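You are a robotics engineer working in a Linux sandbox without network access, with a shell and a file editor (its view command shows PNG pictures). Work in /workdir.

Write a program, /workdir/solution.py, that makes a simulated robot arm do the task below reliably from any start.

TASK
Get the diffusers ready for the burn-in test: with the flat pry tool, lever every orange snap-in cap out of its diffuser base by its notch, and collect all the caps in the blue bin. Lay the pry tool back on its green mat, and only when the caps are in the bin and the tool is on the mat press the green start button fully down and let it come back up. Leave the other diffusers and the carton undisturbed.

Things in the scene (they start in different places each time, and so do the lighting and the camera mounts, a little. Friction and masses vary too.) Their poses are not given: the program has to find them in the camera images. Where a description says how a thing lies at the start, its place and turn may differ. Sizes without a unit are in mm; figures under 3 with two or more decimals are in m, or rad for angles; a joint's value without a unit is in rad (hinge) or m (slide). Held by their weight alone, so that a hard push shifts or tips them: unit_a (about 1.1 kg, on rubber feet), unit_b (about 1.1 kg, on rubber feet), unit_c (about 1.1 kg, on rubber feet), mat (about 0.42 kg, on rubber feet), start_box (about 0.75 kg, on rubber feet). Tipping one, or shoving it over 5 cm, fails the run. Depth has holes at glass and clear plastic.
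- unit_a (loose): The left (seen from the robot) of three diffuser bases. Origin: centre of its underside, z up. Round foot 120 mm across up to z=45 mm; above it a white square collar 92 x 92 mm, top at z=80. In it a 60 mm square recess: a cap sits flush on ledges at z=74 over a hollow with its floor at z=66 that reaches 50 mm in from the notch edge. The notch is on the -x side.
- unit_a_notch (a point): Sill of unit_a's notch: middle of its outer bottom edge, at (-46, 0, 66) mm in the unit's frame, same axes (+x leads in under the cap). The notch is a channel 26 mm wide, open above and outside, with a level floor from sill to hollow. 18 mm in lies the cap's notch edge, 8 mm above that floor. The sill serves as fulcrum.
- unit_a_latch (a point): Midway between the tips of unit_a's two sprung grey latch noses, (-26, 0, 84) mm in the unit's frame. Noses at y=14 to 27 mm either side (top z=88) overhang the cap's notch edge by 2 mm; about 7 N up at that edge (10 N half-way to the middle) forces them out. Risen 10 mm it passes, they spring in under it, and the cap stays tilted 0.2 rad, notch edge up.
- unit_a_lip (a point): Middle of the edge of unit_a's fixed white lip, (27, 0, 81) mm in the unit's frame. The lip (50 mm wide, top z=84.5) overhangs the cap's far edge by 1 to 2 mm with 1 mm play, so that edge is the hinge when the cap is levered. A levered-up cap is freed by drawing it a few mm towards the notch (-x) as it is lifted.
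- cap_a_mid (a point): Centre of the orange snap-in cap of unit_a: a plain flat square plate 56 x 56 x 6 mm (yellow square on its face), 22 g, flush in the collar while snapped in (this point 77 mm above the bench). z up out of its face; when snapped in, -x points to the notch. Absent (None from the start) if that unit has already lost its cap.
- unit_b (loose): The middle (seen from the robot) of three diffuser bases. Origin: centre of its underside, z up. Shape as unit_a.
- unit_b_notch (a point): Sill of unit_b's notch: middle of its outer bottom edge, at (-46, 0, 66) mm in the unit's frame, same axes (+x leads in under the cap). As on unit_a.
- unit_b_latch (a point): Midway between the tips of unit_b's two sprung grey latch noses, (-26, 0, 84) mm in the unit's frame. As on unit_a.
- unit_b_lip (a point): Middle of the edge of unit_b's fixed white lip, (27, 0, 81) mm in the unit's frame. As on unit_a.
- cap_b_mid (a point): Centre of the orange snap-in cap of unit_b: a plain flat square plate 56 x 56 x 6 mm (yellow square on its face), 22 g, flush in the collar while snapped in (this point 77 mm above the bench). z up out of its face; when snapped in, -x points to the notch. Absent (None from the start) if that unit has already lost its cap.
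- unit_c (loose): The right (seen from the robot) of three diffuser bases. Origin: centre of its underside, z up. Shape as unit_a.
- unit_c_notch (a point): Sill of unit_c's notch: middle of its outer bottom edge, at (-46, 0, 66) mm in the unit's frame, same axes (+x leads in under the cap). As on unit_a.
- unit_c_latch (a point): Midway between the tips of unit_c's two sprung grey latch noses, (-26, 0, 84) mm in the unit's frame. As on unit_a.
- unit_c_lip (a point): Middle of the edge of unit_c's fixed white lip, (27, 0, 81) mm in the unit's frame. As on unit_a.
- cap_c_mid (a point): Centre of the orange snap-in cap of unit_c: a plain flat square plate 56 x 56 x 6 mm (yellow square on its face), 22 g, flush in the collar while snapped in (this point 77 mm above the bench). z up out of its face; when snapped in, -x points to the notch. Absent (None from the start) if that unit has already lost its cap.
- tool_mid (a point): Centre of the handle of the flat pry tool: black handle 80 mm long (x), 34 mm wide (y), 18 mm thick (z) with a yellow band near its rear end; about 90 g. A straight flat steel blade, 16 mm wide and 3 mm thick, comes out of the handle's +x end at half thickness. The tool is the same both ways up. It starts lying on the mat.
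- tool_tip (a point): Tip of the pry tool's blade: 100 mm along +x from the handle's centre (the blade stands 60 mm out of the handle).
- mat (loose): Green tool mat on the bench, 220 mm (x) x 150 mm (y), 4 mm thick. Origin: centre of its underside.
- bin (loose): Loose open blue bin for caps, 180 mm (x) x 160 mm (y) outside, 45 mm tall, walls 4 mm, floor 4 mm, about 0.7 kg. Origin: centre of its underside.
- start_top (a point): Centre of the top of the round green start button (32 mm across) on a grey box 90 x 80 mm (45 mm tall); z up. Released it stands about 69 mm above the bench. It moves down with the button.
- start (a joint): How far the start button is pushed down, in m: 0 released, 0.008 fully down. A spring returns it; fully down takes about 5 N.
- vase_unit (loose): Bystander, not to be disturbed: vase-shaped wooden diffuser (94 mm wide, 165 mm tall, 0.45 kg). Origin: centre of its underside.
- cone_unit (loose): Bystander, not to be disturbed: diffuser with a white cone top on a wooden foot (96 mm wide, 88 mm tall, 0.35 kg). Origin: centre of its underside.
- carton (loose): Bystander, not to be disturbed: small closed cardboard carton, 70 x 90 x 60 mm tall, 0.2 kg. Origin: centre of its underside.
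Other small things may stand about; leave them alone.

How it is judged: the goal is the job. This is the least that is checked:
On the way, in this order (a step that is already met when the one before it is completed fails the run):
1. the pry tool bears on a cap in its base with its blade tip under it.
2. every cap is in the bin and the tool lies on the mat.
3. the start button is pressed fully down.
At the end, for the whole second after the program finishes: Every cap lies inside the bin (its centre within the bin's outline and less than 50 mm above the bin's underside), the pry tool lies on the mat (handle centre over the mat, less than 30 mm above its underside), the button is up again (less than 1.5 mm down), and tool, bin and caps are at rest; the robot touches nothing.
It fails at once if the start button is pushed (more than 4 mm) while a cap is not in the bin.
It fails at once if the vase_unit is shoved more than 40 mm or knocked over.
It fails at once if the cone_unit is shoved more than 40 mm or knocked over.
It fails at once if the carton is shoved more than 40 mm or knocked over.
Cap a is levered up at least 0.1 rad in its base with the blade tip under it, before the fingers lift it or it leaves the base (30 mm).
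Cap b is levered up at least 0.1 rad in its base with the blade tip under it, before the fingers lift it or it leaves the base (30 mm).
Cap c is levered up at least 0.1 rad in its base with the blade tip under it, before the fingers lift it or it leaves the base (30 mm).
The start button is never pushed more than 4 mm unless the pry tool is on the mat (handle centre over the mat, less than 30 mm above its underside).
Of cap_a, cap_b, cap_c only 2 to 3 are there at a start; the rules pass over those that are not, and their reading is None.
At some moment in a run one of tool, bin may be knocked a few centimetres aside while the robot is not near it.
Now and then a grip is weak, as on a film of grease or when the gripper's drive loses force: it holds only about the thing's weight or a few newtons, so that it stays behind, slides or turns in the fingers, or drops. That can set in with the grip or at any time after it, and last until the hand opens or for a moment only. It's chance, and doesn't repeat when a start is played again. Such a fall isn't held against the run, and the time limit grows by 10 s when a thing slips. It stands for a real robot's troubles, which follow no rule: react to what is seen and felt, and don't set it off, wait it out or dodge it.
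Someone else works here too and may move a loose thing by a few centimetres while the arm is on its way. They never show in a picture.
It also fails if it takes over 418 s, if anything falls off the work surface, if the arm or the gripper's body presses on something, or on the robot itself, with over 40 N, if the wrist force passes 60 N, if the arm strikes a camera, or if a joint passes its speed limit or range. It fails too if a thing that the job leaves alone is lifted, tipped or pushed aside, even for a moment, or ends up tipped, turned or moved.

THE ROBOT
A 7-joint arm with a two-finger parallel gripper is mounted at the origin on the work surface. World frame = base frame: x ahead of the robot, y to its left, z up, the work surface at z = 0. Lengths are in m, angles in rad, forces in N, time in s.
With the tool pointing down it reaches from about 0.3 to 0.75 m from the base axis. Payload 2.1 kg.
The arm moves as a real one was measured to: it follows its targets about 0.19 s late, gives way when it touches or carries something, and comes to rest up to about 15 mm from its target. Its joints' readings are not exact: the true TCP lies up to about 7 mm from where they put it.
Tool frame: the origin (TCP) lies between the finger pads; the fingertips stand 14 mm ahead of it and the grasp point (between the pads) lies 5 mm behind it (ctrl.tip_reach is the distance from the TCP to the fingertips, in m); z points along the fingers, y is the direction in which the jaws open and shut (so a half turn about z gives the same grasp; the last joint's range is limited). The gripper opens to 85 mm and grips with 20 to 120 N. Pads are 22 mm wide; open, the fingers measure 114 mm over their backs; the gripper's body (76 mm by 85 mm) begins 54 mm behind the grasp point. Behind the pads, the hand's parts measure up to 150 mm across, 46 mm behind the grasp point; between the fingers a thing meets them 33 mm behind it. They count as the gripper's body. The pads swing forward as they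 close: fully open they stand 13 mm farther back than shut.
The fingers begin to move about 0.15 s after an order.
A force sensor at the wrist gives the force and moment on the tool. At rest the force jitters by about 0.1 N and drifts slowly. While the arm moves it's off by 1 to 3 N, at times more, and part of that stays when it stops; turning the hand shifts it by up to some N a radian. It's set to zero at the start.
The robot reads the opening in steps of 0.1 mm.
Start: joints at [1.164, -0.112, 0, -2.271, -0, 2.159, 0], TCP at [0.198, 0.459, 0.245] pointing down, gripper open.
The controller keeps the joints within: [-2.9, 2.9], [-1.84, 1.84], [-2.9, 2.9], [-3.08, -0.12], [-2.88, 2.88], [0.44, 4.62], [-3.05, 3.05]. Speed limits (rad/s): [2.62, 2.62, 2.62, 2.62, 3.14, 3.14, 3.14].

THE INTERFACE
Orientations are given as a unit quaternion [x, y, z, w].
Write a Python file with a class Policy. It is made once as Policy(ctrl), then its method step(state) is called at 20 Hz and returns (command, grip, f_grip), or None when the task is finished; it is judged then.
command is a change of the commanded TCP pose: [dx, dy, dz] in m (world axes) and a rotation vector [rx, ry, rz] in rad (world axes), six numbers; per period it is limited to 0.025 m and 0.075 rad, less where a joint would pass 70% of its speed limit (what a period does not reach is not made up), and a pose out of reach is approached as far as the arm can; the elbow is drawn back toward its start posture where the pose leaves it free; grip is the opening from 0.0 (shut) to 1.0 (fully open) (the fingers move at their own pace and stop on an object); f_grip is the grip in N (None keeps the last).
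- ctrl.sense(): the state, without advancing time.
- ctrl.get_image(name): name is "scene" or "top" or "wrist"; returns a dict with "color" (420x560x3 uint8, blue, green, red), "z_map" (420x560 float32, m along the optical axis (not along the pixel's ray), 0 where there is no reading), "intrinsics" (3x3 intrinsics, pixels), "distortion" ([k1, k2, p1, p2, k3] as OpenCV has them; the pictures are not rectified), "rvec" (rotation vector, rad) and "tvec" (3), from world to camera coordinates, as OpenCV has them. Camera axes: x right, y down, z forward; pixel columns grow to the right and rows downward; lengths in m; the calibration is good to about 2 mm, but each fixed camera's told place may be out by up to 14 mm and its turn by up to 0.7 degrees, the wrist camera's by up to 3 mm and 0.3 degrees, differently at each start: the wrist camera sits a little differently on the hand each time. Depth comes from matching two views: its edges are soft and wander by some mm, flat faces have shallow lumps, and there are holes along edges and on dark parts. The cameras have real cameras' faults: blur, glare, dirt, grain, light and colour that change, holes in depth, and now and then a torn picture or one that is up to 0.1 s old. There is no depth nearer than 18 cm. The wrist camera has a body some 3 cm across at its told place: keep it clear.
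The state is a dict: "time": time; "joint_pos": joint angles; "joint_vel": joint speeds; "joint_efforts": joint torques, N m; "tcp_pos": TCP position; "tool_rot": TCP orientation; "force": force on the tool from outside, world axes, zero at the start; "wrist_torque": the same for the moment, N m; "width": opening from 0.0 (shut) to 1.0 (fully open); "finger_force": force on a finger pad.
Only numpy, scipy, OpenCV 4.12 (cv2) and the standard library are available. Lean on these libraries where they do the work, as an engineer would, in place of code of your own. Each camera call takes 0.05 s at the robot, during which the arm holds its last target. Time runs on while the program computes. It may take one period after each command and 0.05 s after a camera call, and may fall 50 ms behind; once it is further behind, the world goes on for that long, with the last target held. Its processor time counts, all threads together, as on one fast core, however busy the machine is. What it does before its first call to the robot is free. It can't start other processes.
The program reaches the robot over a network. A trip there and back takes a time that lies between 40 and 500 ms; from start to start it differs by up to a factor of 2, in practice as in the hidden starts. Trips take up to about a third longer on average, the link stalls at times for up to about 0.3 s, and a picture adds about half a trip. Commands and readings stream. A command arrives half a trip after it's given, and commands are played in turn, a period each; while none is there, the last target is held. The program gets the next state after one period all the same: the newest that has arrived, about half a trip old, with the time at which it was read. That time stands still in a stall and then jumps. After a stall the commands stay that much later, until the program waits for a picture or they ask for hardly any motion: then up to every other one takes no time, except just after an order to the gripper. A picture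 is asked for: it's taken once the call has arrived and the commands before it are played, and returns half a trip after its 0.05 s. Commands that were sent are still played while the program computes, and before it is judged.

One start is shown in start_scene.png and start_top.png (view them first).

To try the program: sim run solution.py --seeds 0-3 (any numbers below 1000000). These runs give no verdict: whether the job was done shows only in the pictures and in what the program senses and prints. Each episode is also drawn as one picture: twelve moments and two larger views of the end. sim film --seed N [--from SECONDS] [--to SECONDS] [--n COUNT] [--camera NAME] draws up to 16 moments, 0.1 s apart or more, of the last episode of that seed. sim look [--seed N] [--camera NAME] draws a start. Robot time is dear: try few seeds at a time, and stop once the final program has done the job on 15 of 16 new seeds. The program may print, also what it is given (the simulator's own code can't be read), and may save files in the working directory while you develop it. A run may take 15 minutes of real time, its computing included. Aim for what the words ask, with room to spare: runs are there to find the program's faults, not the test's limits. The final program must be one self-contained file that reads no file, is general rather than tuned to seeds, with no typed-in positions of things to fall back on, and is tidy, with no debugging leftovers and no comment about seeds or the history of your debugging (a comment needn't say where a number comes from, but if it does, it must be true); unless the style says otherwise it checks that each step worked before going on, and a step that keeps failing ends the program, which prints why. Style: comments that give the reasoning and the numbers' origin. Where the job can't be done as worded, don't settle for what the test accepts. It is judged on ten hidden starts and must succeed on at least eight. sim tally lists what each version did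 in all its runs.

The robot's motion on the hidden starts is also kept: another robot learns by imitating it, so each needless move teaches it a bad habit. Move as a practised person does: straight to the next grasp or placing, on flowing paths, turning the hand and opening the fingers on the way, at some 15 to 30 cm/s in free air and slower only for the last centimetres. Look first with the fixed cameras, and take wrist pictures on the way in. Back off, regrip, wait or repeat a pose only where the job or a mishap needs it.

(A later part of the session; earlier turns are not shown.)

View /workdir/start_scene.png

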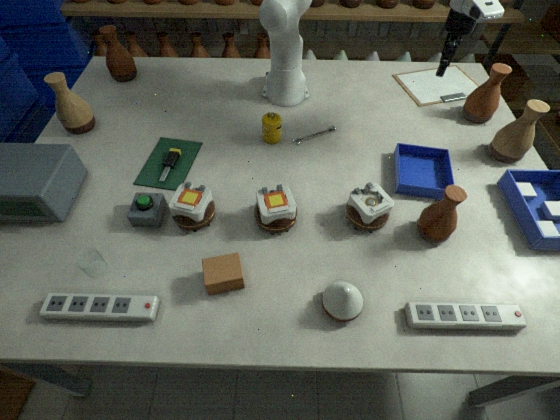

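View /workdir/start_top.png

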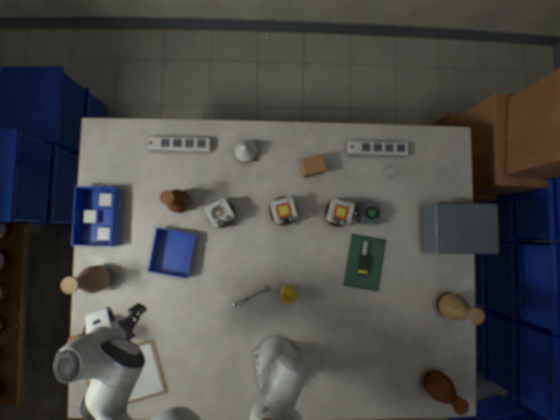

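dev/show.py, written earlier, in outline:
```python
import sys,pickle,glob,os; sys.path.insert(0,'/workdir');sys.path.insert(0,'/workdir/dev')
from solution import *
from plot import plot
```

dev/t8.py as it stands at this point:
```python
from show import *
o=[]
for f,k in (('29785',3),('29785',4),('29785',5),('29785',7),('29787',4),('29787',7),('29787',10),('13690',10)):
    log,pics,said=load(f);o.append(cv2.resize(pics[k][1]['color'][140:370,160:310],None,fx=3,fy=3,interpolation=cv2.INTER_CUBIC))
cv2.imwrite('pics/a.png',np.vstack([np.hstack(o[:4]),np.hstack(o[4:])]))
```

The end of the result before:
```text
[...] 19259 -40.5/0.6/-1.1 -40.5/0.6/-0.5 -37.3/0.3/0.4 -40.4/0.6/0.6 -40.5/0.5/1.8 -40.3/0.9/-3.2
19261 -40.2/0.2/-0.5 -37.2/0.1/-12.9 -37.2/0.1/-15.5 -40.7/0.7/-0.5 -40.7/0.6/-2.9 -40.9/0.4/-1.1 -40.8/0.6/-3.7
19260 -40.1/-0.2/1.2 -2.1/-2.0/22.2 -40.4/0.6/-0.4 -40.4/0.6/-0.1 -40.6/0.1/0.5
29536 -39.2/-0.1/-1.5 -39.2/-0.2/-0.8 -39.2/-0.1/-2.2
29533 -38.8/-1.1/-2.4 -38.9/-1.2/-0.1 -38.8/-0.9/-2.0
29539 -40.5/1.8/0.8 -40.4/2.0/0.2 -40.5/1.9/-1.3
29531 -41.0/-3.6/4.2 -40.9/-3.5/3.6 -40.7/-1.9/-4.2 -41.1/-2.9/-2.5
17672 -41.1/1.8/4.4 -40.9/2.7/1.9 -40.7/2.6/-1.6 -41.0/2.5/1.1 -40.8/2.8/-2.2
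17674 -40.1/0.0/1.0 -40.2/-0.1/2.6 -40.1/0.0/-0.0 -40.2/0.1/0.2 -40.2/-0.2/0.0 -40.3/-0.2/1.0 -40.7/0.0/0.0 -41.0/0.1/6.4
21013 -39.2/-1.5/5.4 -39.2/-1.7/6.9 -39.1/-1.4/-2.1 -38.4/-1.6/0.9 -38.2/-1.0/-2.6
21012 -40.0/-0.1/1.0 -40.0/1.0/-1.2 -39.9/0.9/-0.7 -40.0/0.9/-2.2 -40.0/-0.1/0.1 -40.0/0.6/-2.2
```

```bash
cd /workdir && python3 dev/t15.py 21013 17672 29531 21012; cat > dev/t23.py <<'E'
from show import *
for id_ in sys.argv[1:]:
    log,pics,said=load(id_)
    print(id_,[(round(l[0]['time'],2),round(l[0]['finger_force'])) for l in log if l[7] is not None and l[0]['finger_force']<90][:12], {tuple(np.round(l[7]*1000,1).tolist()[2:]) for l in log if l[7] is not None})
E
python3 dev/t23.py 21013 17672 29531 21012 19262
```

```text
21013 18 pics; band -39.2/-1.5/5.4 -39.2/-1.7/6.9 -39.1/-1.4/-2.1 -38.4/-1.6/0.9 -38.2/-1.0/-2.6
   peak 0.57 at pitch 0.25, max pitch 0.44, F range [-2.9 -0.8 -1.4] [0.9 1.3 6. ] tip-sill mm [35.8 -0.7  5.6]
   peak 0.50 at pitch 0.22, max pitch 0.44, F range [-2.6 -0.5 -1.4] [0.9 0.9 4.3] tip-sill mm [35.7 -0.8 -0.2]
   min sv 0.15
17672 18 pics; band -41.1/1.8/4.4 -40.9/2.7/1.9 -40.7/2.6/-1.6 -41.0/2.5/1.1 -40.8/2.8/-2.2
   peak 0.62 at pitch 0.25, max pitch 0.43, F range [-1.6 -0.6 -1.2] [1. 1. 5.] tip-sill mm [35.8 -1.   1.6]
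   peak 0.61 at pitch 0.25, max pitch 0.44, F range [-1.1 -0.7 -1.6] [1.5 0.7 3.9] tip-sill mm [35.7  1.   0.8]
   min sv 0.13
29531 16 pics; band -41.0/-3.6/4.2 -40.9/-3.5/3.6 -40.7/-1.9/-4.2 -41.1/-2.9/-2.5
   peak 0.61 at pitch 0.23, max pitch 0.43, F range [-2.1 -0.2 -1.5] [1.5 1.4 5.3] tip-sill mm [35.   1.6  2.2]
   peak 0.70 at pitch 0.23, max pitch 0.44, F range [-1.8 -0.  -1.7] [0.8 1.6 5.4] tip-sill mm [35.5  1.4  2.1]
   min sv 0.14
21012 20 pics; band -40.0/-0.1/1.0 -40.0/1.0/-1.2 -39.9/0.9/-0.7 -40.0/0.9/-2.2 -40.0/-0.1/0.1 -40.0/0.6/-2.2
   peak 0.45 at pitch 0.24, max pitch 0.43, F range [-3.  -1.  -1.3] [0.4 0.3 4.4] tip-sill mm [36.1 -0.9 -0. ]
   peak 0.46 at pitch 0.24, max pitch 0.43, F range [-2.3 -0.9 -1.3] [0.7 0.8 5.4] tip-sill mm [36.5 -0.8  0.4]
   peak 0.45 at pitch 0.23, max pitch 0.43, F range [-2.  -1.2 -1.1] [1.3 0.2 4.8] tip-sill mm [35.6  1.   0.3]
   min sv 0.12
21013 [(8.6, 38), (8.65, 8), (8.69, 7)] {(-16.7,), (-9.8,), (-10.2,)}
17672 [] {(-9.0,), (-9.7,)}
29531 [] {(-9.5,), (-8.9,)}
21012 [] {(-9.1,), (-8.9,)}
19262 [(7.06, 0), (7.12, 0), (7.16, 0), (7.21, 0), (7.26, 0), (7.28, 0)] {(-9.8,), (-8.9,)}
```

```bash
cd /workdir && python3 -m pyflakes solution.py; awk 'length>100{print FNR": "$0}' solution.py; md5sum solution.py; sim run solution.py --seeds 200-203
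```

```bash
cd /workdir && sim run solution.py --seeds 204-207
```

```text
f7f39f4d8aef5f2dadcc924c6b6766c8  solution.py
seed 200: ran (56.27 s, 0.14 s of it while the program computed)
  peaks (forces smoothed over 0.04 s; joint_speed as a share of its limit): {'wrist_N': 17.71, 'joint_speed': 0.37}
  printed:
      0.9 s: 2 caps to do
      7.1 s: the tool is in hand
     15.1 s: a cap is levered up
     25.6 s: a cap is levered up
     30.3 s: the tool is on the mat
     39.0 s: cap 1 is in the bin
     47.1 s: cap 2 is in the bin
     54.8 s: done: the button took 17 N at 5 mm and is up again
seed 201: ran (56.18 s, 0.13 s of it while the program computed)
  peaks (forces smoothed over 0.04 s; joint_speed as a share of its limit): {'wrist_N': 17.56, 'joint_speed': 0.33}; upsets: ['bin knocked at 10.5 s']
  printed:
      1.2 s: 2 caps to do
      5.7 s: the tool is in hand
     15.4 s: a cap is levered up
     24.0 s: a cap is levered up
     27.7 s: the tool is on the mat
     37.3 s: cap 1 is in the bin
     46.0 s: cap 2 is in the bin
     54.7 s: done: the button took 17 N at 7 mm and is up again
seed 202: ran (85.83 s, 0.27 s of it while the program computed)
  peaks (forces smoothed over 0.04 s; joint_speed as a share of its limit): {'wrist_N': 13.35, 'joint_speed': 0.32}; upsets: ['tool knocked at 36.4 s']
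  printed:
      0.4 s: 3 caps to do
      6.9 s: the tool is in hand
     15.1 s: a cap is levered up
     22.9 s: a cap is levered up
     30.7 s: a cap is levered up
     35.0 s: the tool is on the mat
     40.4 s: bin_cap: it slipped out of the fingers
     46.7 s: the tool is in hand
     49.8 s: the tool is on the mat
     59.1 s: cap 1 is in the bin
     68.2 s: cap 2 is in the bin
     78.2 s: cap 3 is in the bin
     84.4 s: done: the button took 13 N at 7 mm and is up again
seed 203: ran (73.58 s, 0.09 s of it while the program computed)
  peaks (forces smoothed over 0.04 s; joint_speed as a share of its limit): {'wrist_N': 18.36, 'joint_speed': 0.37}; upsets: ['bin knocked at 14.2 s', 'bin was moved 23 mm at 40.4 s']
  printed:
      0.3 s: 3 caps to do
      5.0 s: the tool is in hand
     14.7 s: a cap is levered up
     22.3 s: a cap is levered up
     30.0 s: a cap is levered up
     33.3 s: the tool is on the mat
     42.6 s: cap 1 is in the bin
     51.1 s: cap 2 is in the bin
     60.4 s: cap 3 is in the bin
     72.2 s: done: the button took 17 N at 5 mm and is up again
seed 200 drawn, picture: /workdir/pics/film_57_200.png
seed 201 drawn, picture: /workdir/pics/film_57_201.png
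seed 202 drawn, picture: /workdir/pics/film_57_202.png
seed 203 drawn, picture: /workdir/pics/film_57_203.png
4 run
```

```text
seed 204: ran (52.99 s, 0.07 s of it while the program computed)
  peaks (forces smoothed over 0.04 s; joint_speed as a share of its limit): {'wrist_N': 14.26, 'joint_speed': 0.33}; upsets: ['tool knocked at 27.7 s']
  printed:
      1.0 s: 2 caps to do
      5.6 s: the tool is in hand
     14.6 s: a cap is levered up
     22.9 s: a cap is levered up
     26.4 s: the tool is on the mat
     35.7 s: cap 1 is in the bin
     45.4 s: cap 2 is in the bin
     51.5 s: done: the button took 13 N at 7 mm and is up again
seed 205: ran (68.94 s, 0.08 s of it while the program computed)
  peaks (forces smoothed over 0.04 s; joint_speed as a share of its limit): {'wrist_N': 14.41, 'joint_speed': 0.32}; upsets: ['tool knocked at 35.6 s', 'bin was moved 21 mm at 41.3 s']
  printed:
      0.3 s: 3 caps to do
      6.8 s: the tool is in hand
     14.3 s: a cap is levered up
     21.7 s: a cap is levered up
     29.6 s: a cap is levered up
     34.3 s: the tool is on the mat
     43.5 s: cap 1 is in the bin
     52.0 s: cap 2 is in the bin
     62.0 s: cap 3 is in the bin
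     67.5 s: done: the button took 13 N at 9 mm and is up again
seed 206: ran (77.51 s, 0.14 s of it while the program computed)
  peaks (forces smoothed over 0.04 s; joint_speed as a share of its limit): {'wrist_N': 14.14, 'joint_speed': 0.32}; upsets: ['bin was moved 22 mm at 47.5 s', 'bin knocked at 60.3 s']
  printed:
      0.4 s: 3 caps to do
      5.4 s: the grip has gone weak, so the tool is set back
     10.8 s: the tool is in hand
     20.5 s: a cap is levered up
     28.3 s: a cap is levered up
     36.3 s: a cap is levered up
     40.0 s: the tool is on the mat
     49.7 s: cap 1 is in the bin
     58.5 s: cap 2 is in the bin
     68.8 s: cap 3 is in the bin
     76.0 s: done: the button took 14 N at 6 mm and is up again
seed 207: ran (58.28 s, 0.16 s of it while the program computed)
  peaks (forces smoothed over 0.04 s; joint_speed as a share of its limit): {'wrist_N': 17.46, 'joint_speed': 0.31}; upsets: ['bin was moved 16 mm at 30.9 s', 'bin knocked at 44.6 s']
  printed:
      0.7 s: 2 caps to do
      4.9 s: the tool is in hand
     13.4 s: a cap is levered up
     21.1 s: a cap is levered up
     24.5 s: the tool is on the mat
     33.5 s: cap 1 is in the bin
     39.1 s: bin_cap: it slipped out of the fingers
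     48.7 s: cap 2 is in the bin
     56.9 s: done: the button took 16 N at 8 mm and is up again
seed 204 drawn, picture: /workdir/pics/film_61_204.png
seed 205 drawn, picture: /workdir/pics/film_61_205.png
seed 206 drawn, picture: /workdir/pics/film_61_206.png
seed 207 drawn, picture: /workdir/pics/film_61_207.png
4 run
```

```bash
cd /workdir && sim film --seed 203 --from 60 --to 73 --n 16 --camera top; cat > dev/sheet.py <<'E'
import cv2,glob,sys,numpy as np,os
ims=[]
for s in sys.argv[1:]:
    f=max(glob.glob('pics/film_*_%s.png'%s),key=os.path.getmtime);im=cv2.imread(f)
    a=cv2.resize(im[775:1075,680:1130],None,fx=1.4,fy=1.4);b=cv2.resize(im[450:675,900:1200],(560,420))[:,130:430]
    ims.append(cv2.putText(np.hstack([a,b]),s,(5,25),0,.9,(0,0,255),2))
cv2.imwrite('pics/a.png',np.vstack([np.hstack(ims[i:i+2]) for i in range(0,len(ims),2)]))
E
python3 dev/sheet.py 200 201 202 203 204 205 206 207; ls -t pics | head -3
```

View /workdir/pics/a.png

```text
picture: /workdir/pics/part_3_203.png
a.png
part_3_203.png
film_61_207.png
```

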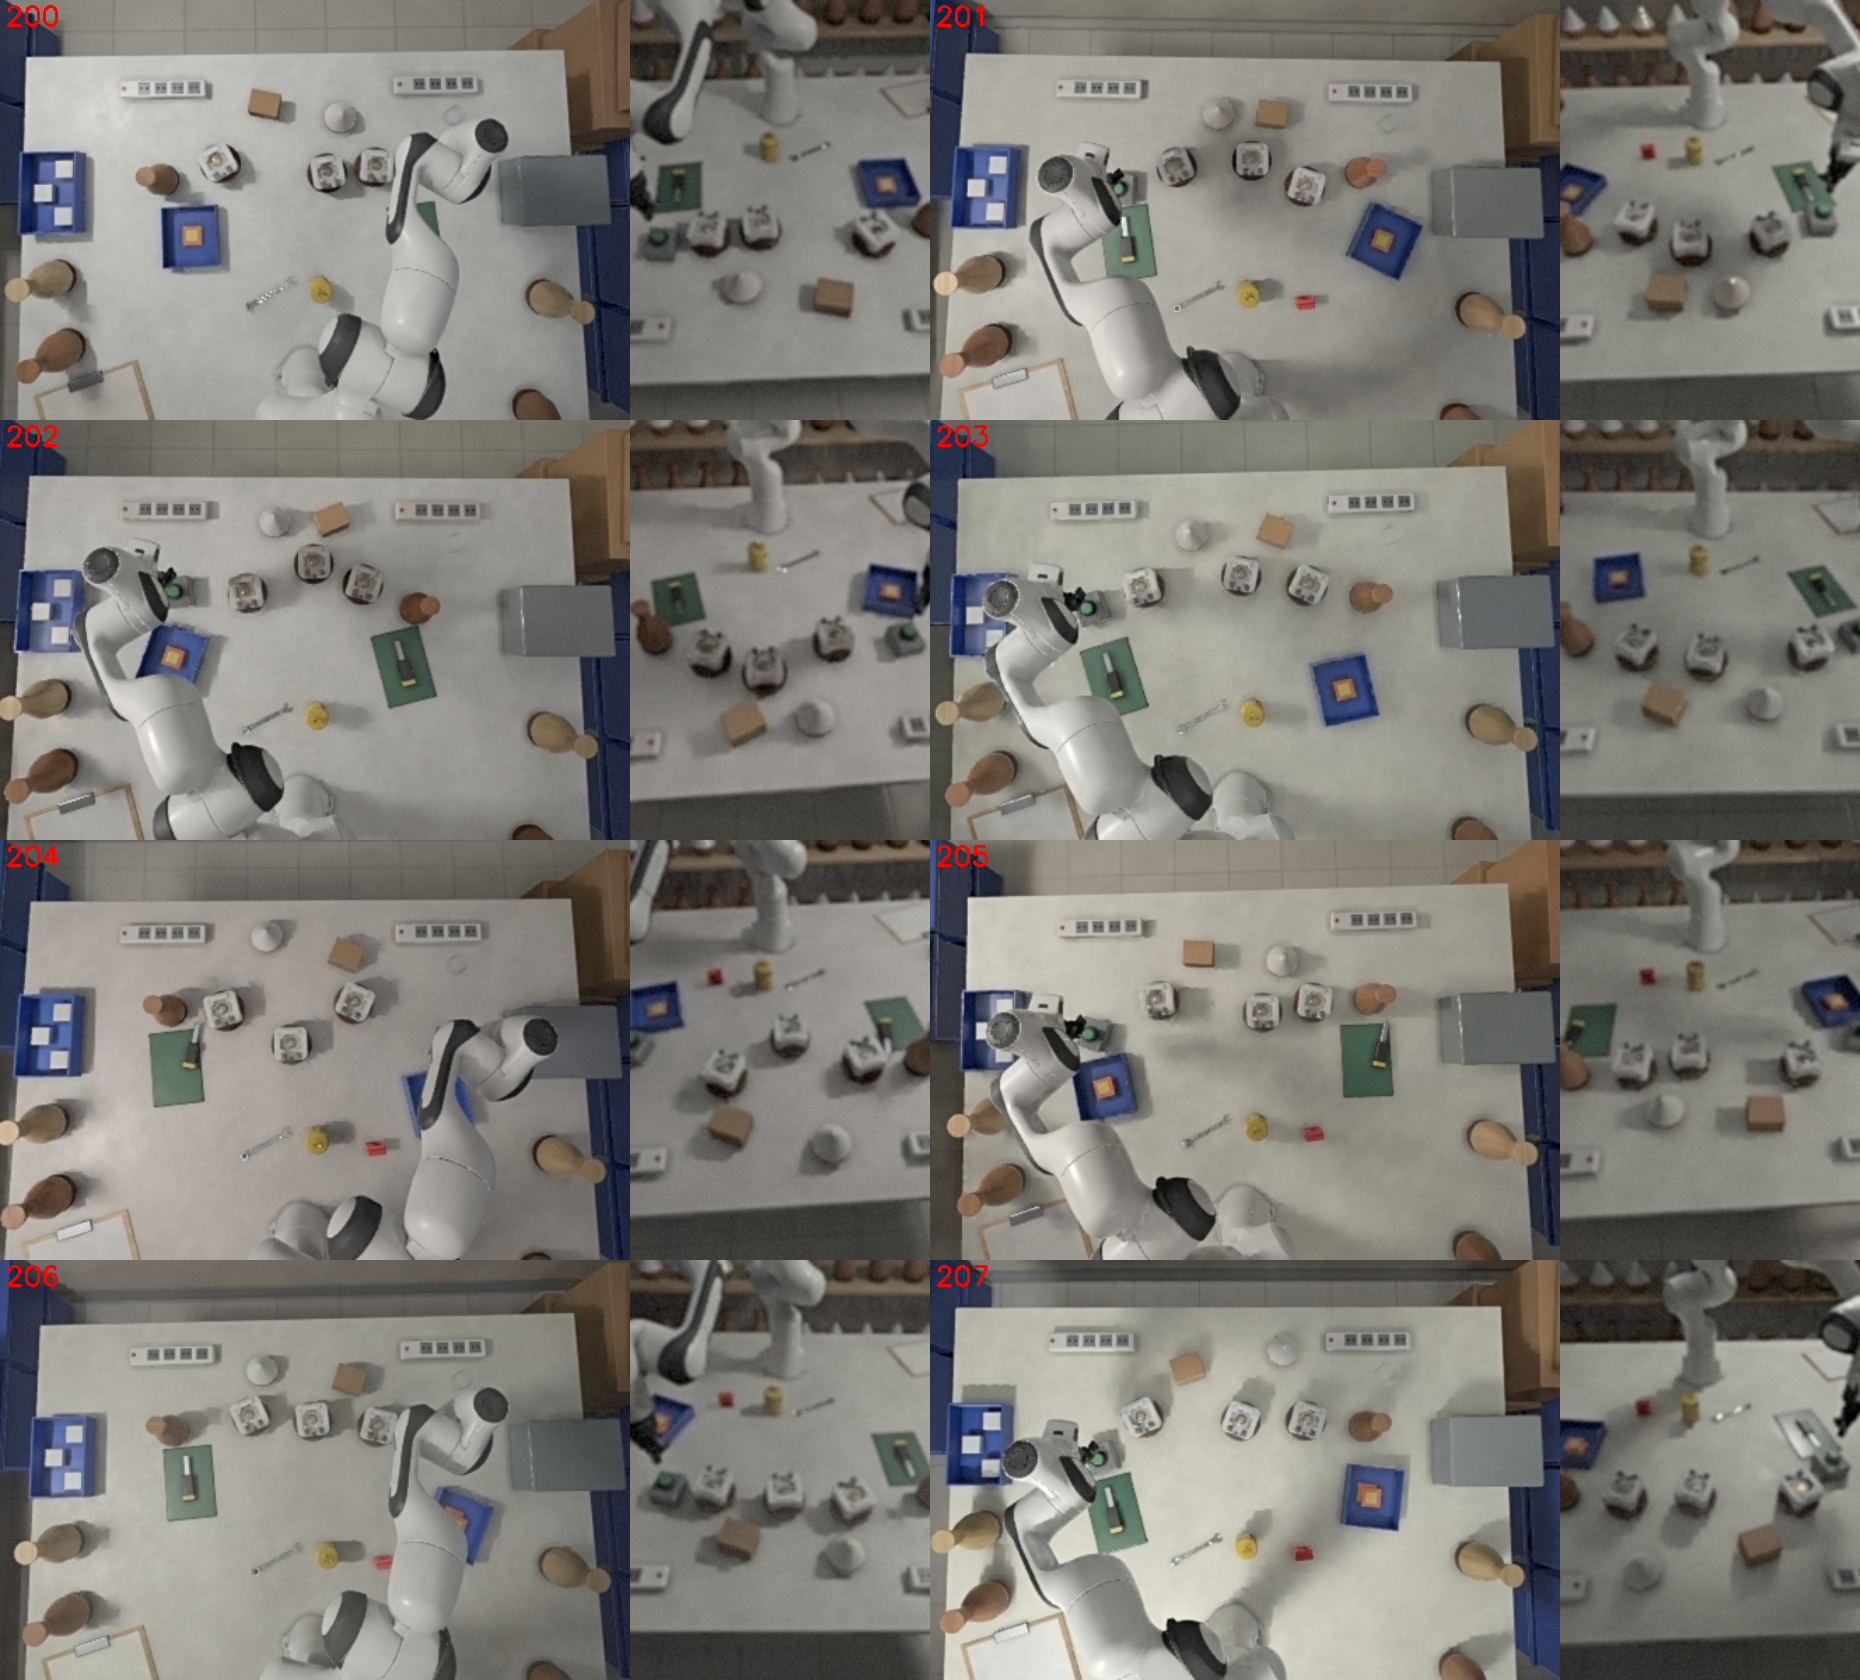

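View /workdir/pics/part_3_203.png

```bash
cd /workdir && sim run solution.py --seeds 208-211
```

```bash
cd /workdir && sim run solution.py --seeds 212-215
```

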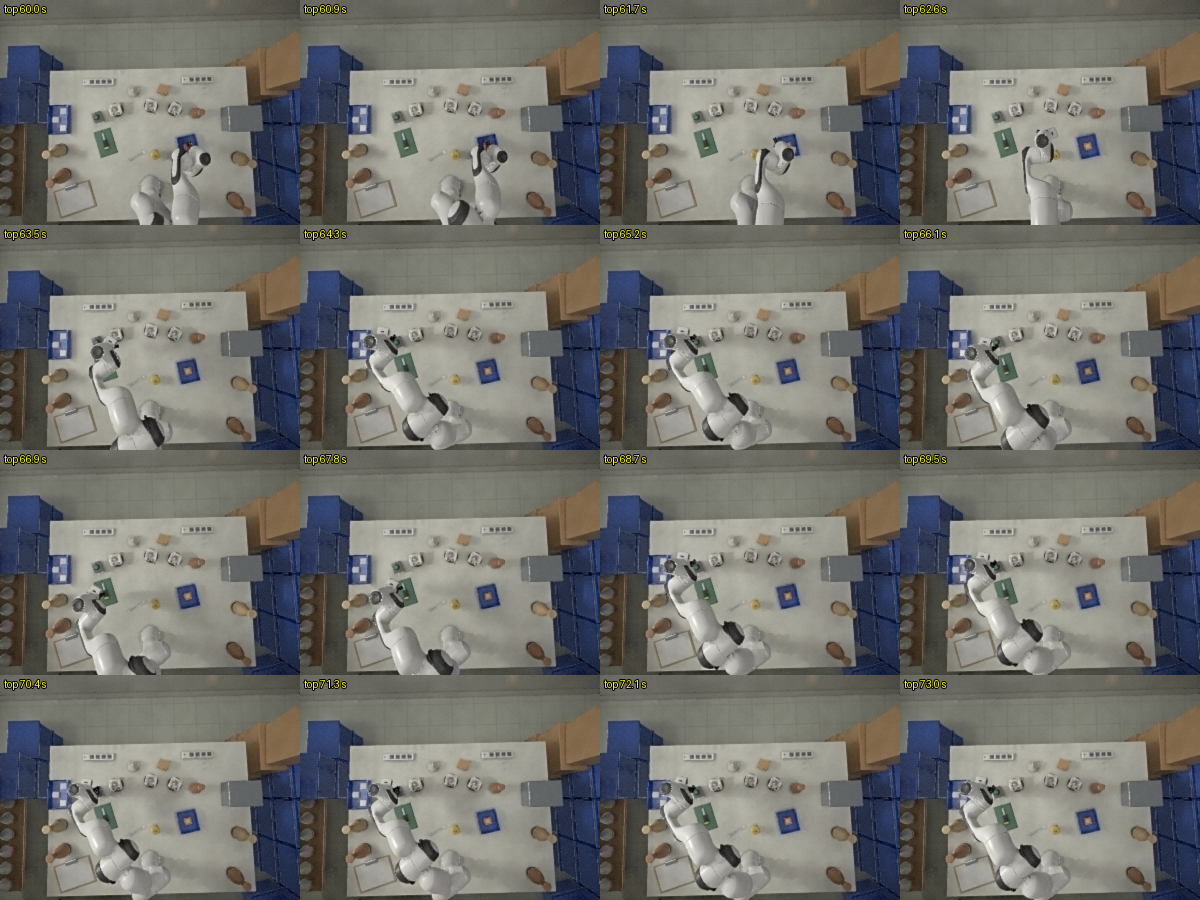

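```text
seed 208: ran (68.53 s, 0.07 s of it while the program computed)
  peaks (forces smoothed over 0.04 s; joint_speed as a share of its limit): {'wrist_N': 12.12, 'joint_speed': 0.33}; upsets: ['tool knocked at 35.8 s']
  printed:
      1.4 s: 3 caps to do
      6.0 s: the tool is in hand
     15.8 s: a cap is levered up
     23.3 s: a cap is levered up
     31.2 s: a cap is levered up
     34.5 s: the tool is on the mat
     43.8 s: cap 1 is in the bin
     52.5 s: cap 2 is in the bin
     61.2 s: cap 3 is in the bin
     67.1 s: done: the button took 12 N at 9 mm and is up again
seed 209: ran (70.48 s, 0.14 s of it while the program computed)
  peaks (forces smoothed over 0.04 s; joint_speed as a share of its limit): {'wrist_N': 14.25, 'joint_speed': 0.35}
  printed:
      0.3 s: 3 caps to do
      5.1 s: the tool is in hand
     14.8 s: a cap is levered up
     22.7 s: a cap is levered up
     30.3 s: a cap is levered up
     34.1 s: the tool is on the mat
     43.3 s: cap 1 is in the bin
     51.4 s: cap 2 is in the bin
     61.0 s: cap 3 is in the bin
     69.0 s: done: the button took 14 N at 11 mm and is up again
seed 210: ran (88.07 s, 0.07 s of it while the program computed)
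  peaks (forces smoothed over 0.04 s; joint_speed as a share of its limit): {'wrist_N': 13.63, 'joint_speed': 0.35}; upsets: ['tool knocked at 41.0 s', 'bin was moved 23 mm at 46.0 s']
  printed:
      0.9 s: 3 caps to do
      5.6 s: the grip has gone weak, so the tool is set back
     10.5 s: the tool is in hand
     20.1 s: a cap is levered up
     27.5 s: a cap is levered up
     35.3 s: a cap is levered up
     39.0 s: the tool is on the mat
     48.3 s: cap 1 is in the bin
     57.2 s: cap 2 is in the bin
     67.1 s: cap 3 is in the bin
     73.6 s: not everything is in its place yet
     77.3 s: the tool is in hand
     80.7 s: the tool is on the mat
     86.7 s: done: the button took 13 N at 7 mm and is up again
seed 211: ran (81.67 s, 0.15 s of it while the program computed)
  peaks (forces smoothed over 0.04 s; joint_speed as a share of its limit): {'wrist_N': 14.11, 'joint_speed': 0.33}; upsets: ['bin knocked at 27.2 s', 'bin was moved 22 mm at 50.7 s']
  printed:
      0.3 s: 3 caps to do
      6.5 s: the tool is in hand
     14.5 s: a cap is levered up
     22.1 s: a cap is levered up
     23.6 s: the tool has shifted or is held weakly, and is gripped afresh
     27.7 s: the tool is on the mat
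     31.1 s: the tool is in hand
     39.6 s: a cap is levered up
     43.9 s: the tool is on the mat
     52.8 s: cap 1 is in the bin
     56.9 s: take_cap: the hand met something
     65.6 s: cap 2 is in the bin
     74.9 s: cap 3 is in the bin
     80.2 s: done: the button took 13 N at 8 mm and is up again
seed 208 drawn, picture: /workdir/pics/film_65_208.png
seed 209 drawn, picture: /workdir/pics/film_65_209.png
seed 210 drawn, picture: /workdir/pics/film_65_210.png
seed 211 drawn, picture: /workdir/pics/film_65_211.png
4 run
```

```text
seed 212: ran (55.19 s, 0.18 s of it while the program computed)
  peaks (forces smoothed over 0.04 s; joint_speed as a share of its limit): {'wrist_N': 12.86, 'joint_speed': 0.32}
  printed:
      1.2 s: 2 caps to do
      6.3 s: the tool is in hand
     15.4 s: a cap is levered up
     23.5 s: a cap is levered up
     27.5 s: the tool is on the mat
     37.2 s: cap 1 is in the bin
     47.3 s: cap 2 is in the bin
     53.7 s: done: the button took 12 N at 9 mm and is up again
seed 213: ran (68.39 s, 0.13 s of it while the program computed)
  peaks (forces smoothed over 0.04 s; joint_speed as a share of its limit): {'wrist_N': 12.84, 'joint_speed': 0.32}
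  printed:
      0.2 s: 3 caps to do
      6.6 s: the tool is in hand
     14.3 s: a cap is levered up
     21.9 s: a cap is levered up
     29.7 s: a cap is levered up
     34.2 s: the tool is on the mat
     43.1 s: cap 1 is in the bin
     51.4 s: cap 2 is in the bin
     61.1 s: cap 3 is in the bin
     67.0 s: done: the button took 12 N at 9 mm and is up again
seed 214: ran (62.03 s, 0.23 s of it while the program computed)
  peaks (forces smoothed over 0.04 s; joint_speed as a share of its limit): {'wrist_N': 14.2, 'joint_speed': 0.32}; upsets: ['bin was moved 24 mm at 2.3 s', 'bin knocked at 21.2 s']
  printed:
      1.0 s: 2 caps to do
      7.7 s: the tool is in hand
     15.8 s: a cap is levered up
     24.3 s: a cap is levered up
     29.1 s: the tool is on the mat
     34.6 s: bin_cap: it slipped out of the fingers
     45.9 s: cap 1 is in the bin
     54.4 s: cap 2 is in the bin
     60.5 s: done: the button took 13 N at 8 mm and is up again
seed 215: ran (85.75 s, 0.14 s of it while the program computed)
  peaks (forces smoothed over 0.04 s; joint_speed as a share of its limit): {'wrist_N': 17.26, 'joint_speed': 0.32}; upsets: ['bin was moved 25 mm at 8.2 s', 'tool knocked at 53.6 s']
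  printed:
      0.4 s: 3 caps to do
      5.5 s: the tool is in hand
     15.0 s: a cap is levered up
     23.2 s: a cap is levered up
     31.1 s: a cap is levered up
     35.0 s: the tool is on the mat
     44.2 s: cap 1 is in the bin
     52.9 s: cap 2 is in the bin
     62.8 s: cap 3 is in the bin
     66.3 s: not everything is in its place yet
     72.2 s: the tool is in hand
     75.4 s: the tool is on the mat
     84.3 s: done: the button took 16 N at 7 mm and is up again
seed 212 drawn, picture: /workdir/pics/film_69_212.png
seed 213 drawn, picture: /workdir/pics/film_69_213.png
seed 214 drawn, picture: /workdir/pics/film_69_214.png
seed 215 drawn, picture: /workdir/pics/film_69_215.png
4 run
```

```bash
cd /workdir && python3 dev/sheet.py 208 209 210 211 212 213 214 215; sim film --seed 211 --from 54.5 --to 62 --n 16 --camera wrist; sim tally; md5sum solution.py
```

View /workdir/pics/a.png

View /workdir/pics/part_4_211.png

```text
picture: /workdir/pics/part_4_211.png
versions 1-4: 9 runs
version 5, dev/run.py: 4 runs, on seeds 1-4; peak wrist force 14 N, highest fall 4 mm, largest shift of a thing to be left alone 0 mm
version 6, dev/run.py: 4 runs, on seeds 5-8; peak wrist force 16 N, highest fall 4 mm, largest shift of a thing to be left alone 0 mm
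version 7, dev/run.py: 4 runs, on seeds 9-12; peak wrist force 16 N, highest fall 93 mm, largest shift of a thing to be left alone 12 mm
version 8, dev/run.py: 4 runs, on seeds 9-10,13-14; peak wrist force 23 N, highest fall 85 mm, largest shift of a thing to be left alone 0 mm
version 9, dev/run.py: 4 runs, on seeds 13,15-17; peak wrist force 16 N, highest fall 4 mm, largest shift of a thing to be left alone 0 mm
version 10, dev/run.py: 4 runs, on seeds 16,18-20; peak wrist force 16 N, highest fall 5 mm, largest shift of a thing to be left alone 0 mm
version 11, dev/run.py: 4 runs, on seeds 21-24; peak wrist force 20 N, highest fall 93 mm, largest shift of a thing to be left alone 0 mm
version 12, dev/run.py: 4 runs, on seeds 24-27; peak wrist force 17 N, highest fall 3 mm, largest shift of a thing to be left alone 0 mm
version 13, solution.py: 8 runs, on seeds 100-107; peak wrist force 17 N, highest fall 22 mm, largest shift of a thing to be left alone 3 mm
version 14, dev/run.py: 2 runs, on seeds 100,105; peak wrist force 16 N, highest fall 2 mm, largest shift of a thing to be left alone 0 mm
version 15, dev/run_wide.py: 2 runs, on seeds 23,25; peak wrist force 14 N, highest fall 4 mm, largest shift of a thing to be left alone 0 mm
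version 16, solution.py as it stands: 16 runs, on seeds 200-215; peak wrist force 18 N, highest fall 4 mm, largest shift of a thing to be left alone 0 mm
f7f39f4d8aef5f2dadcc924c6b6766c8  solution.py
```

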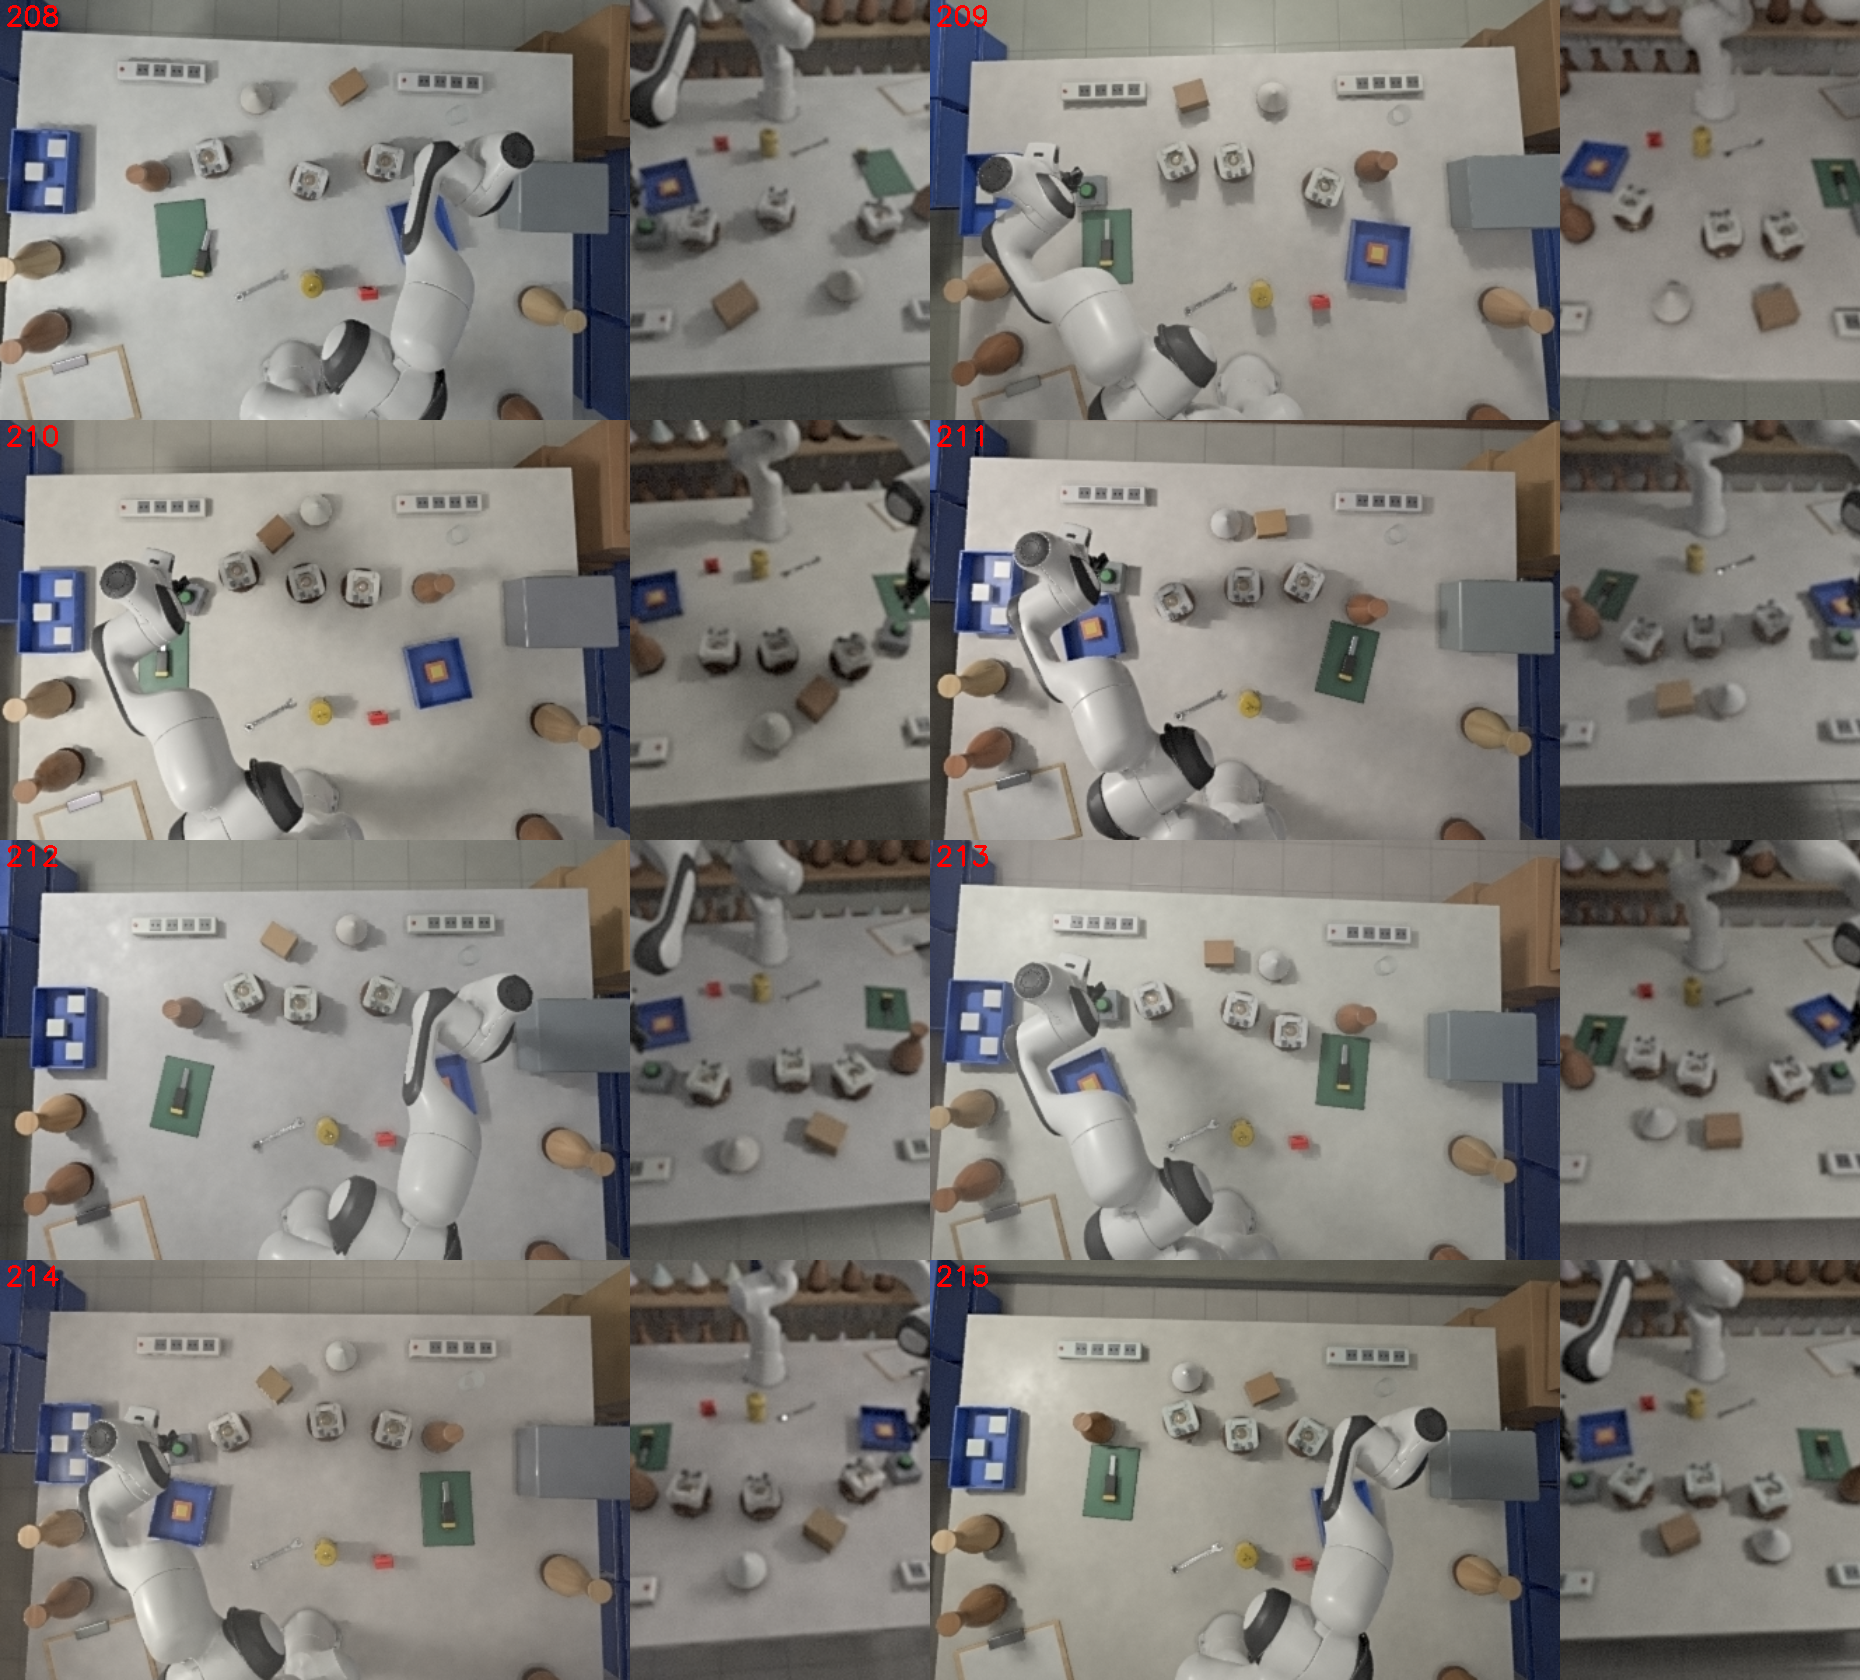

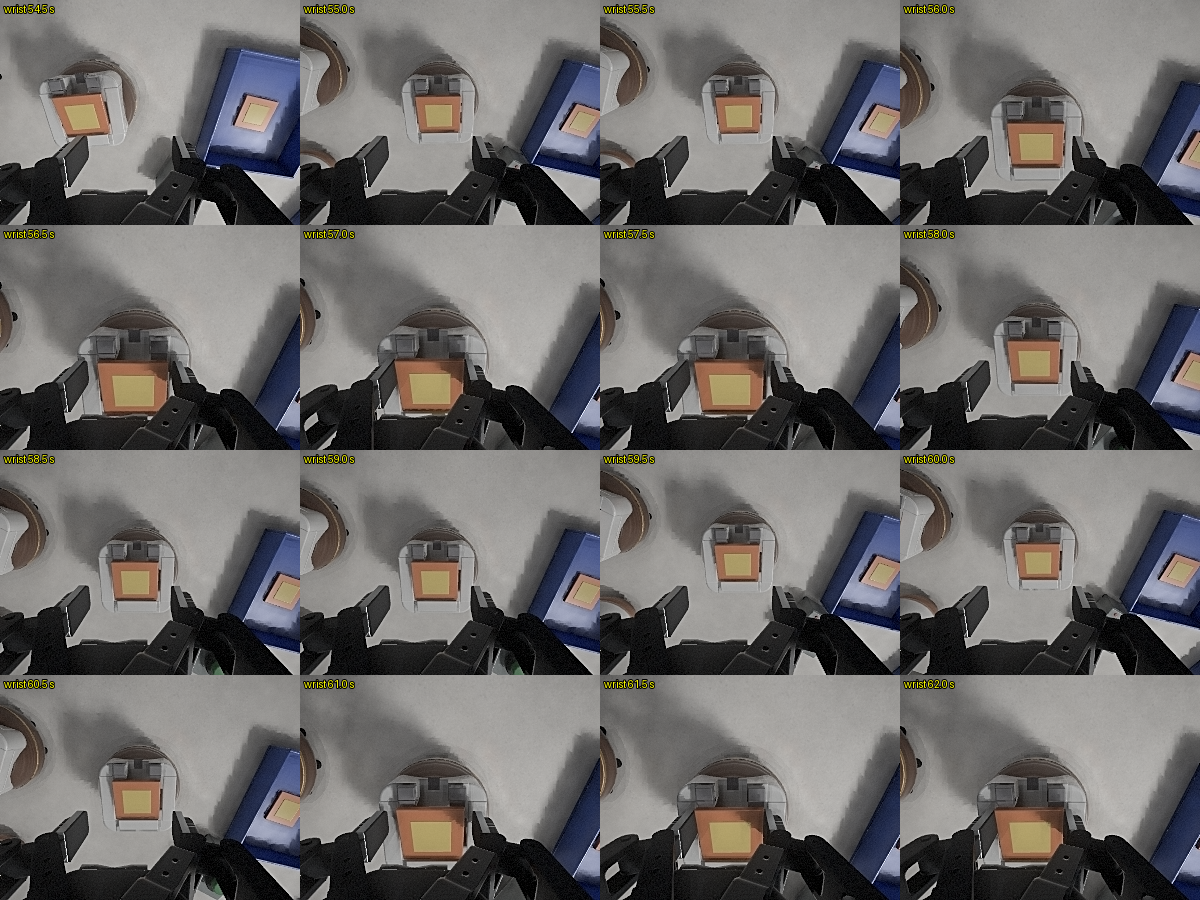

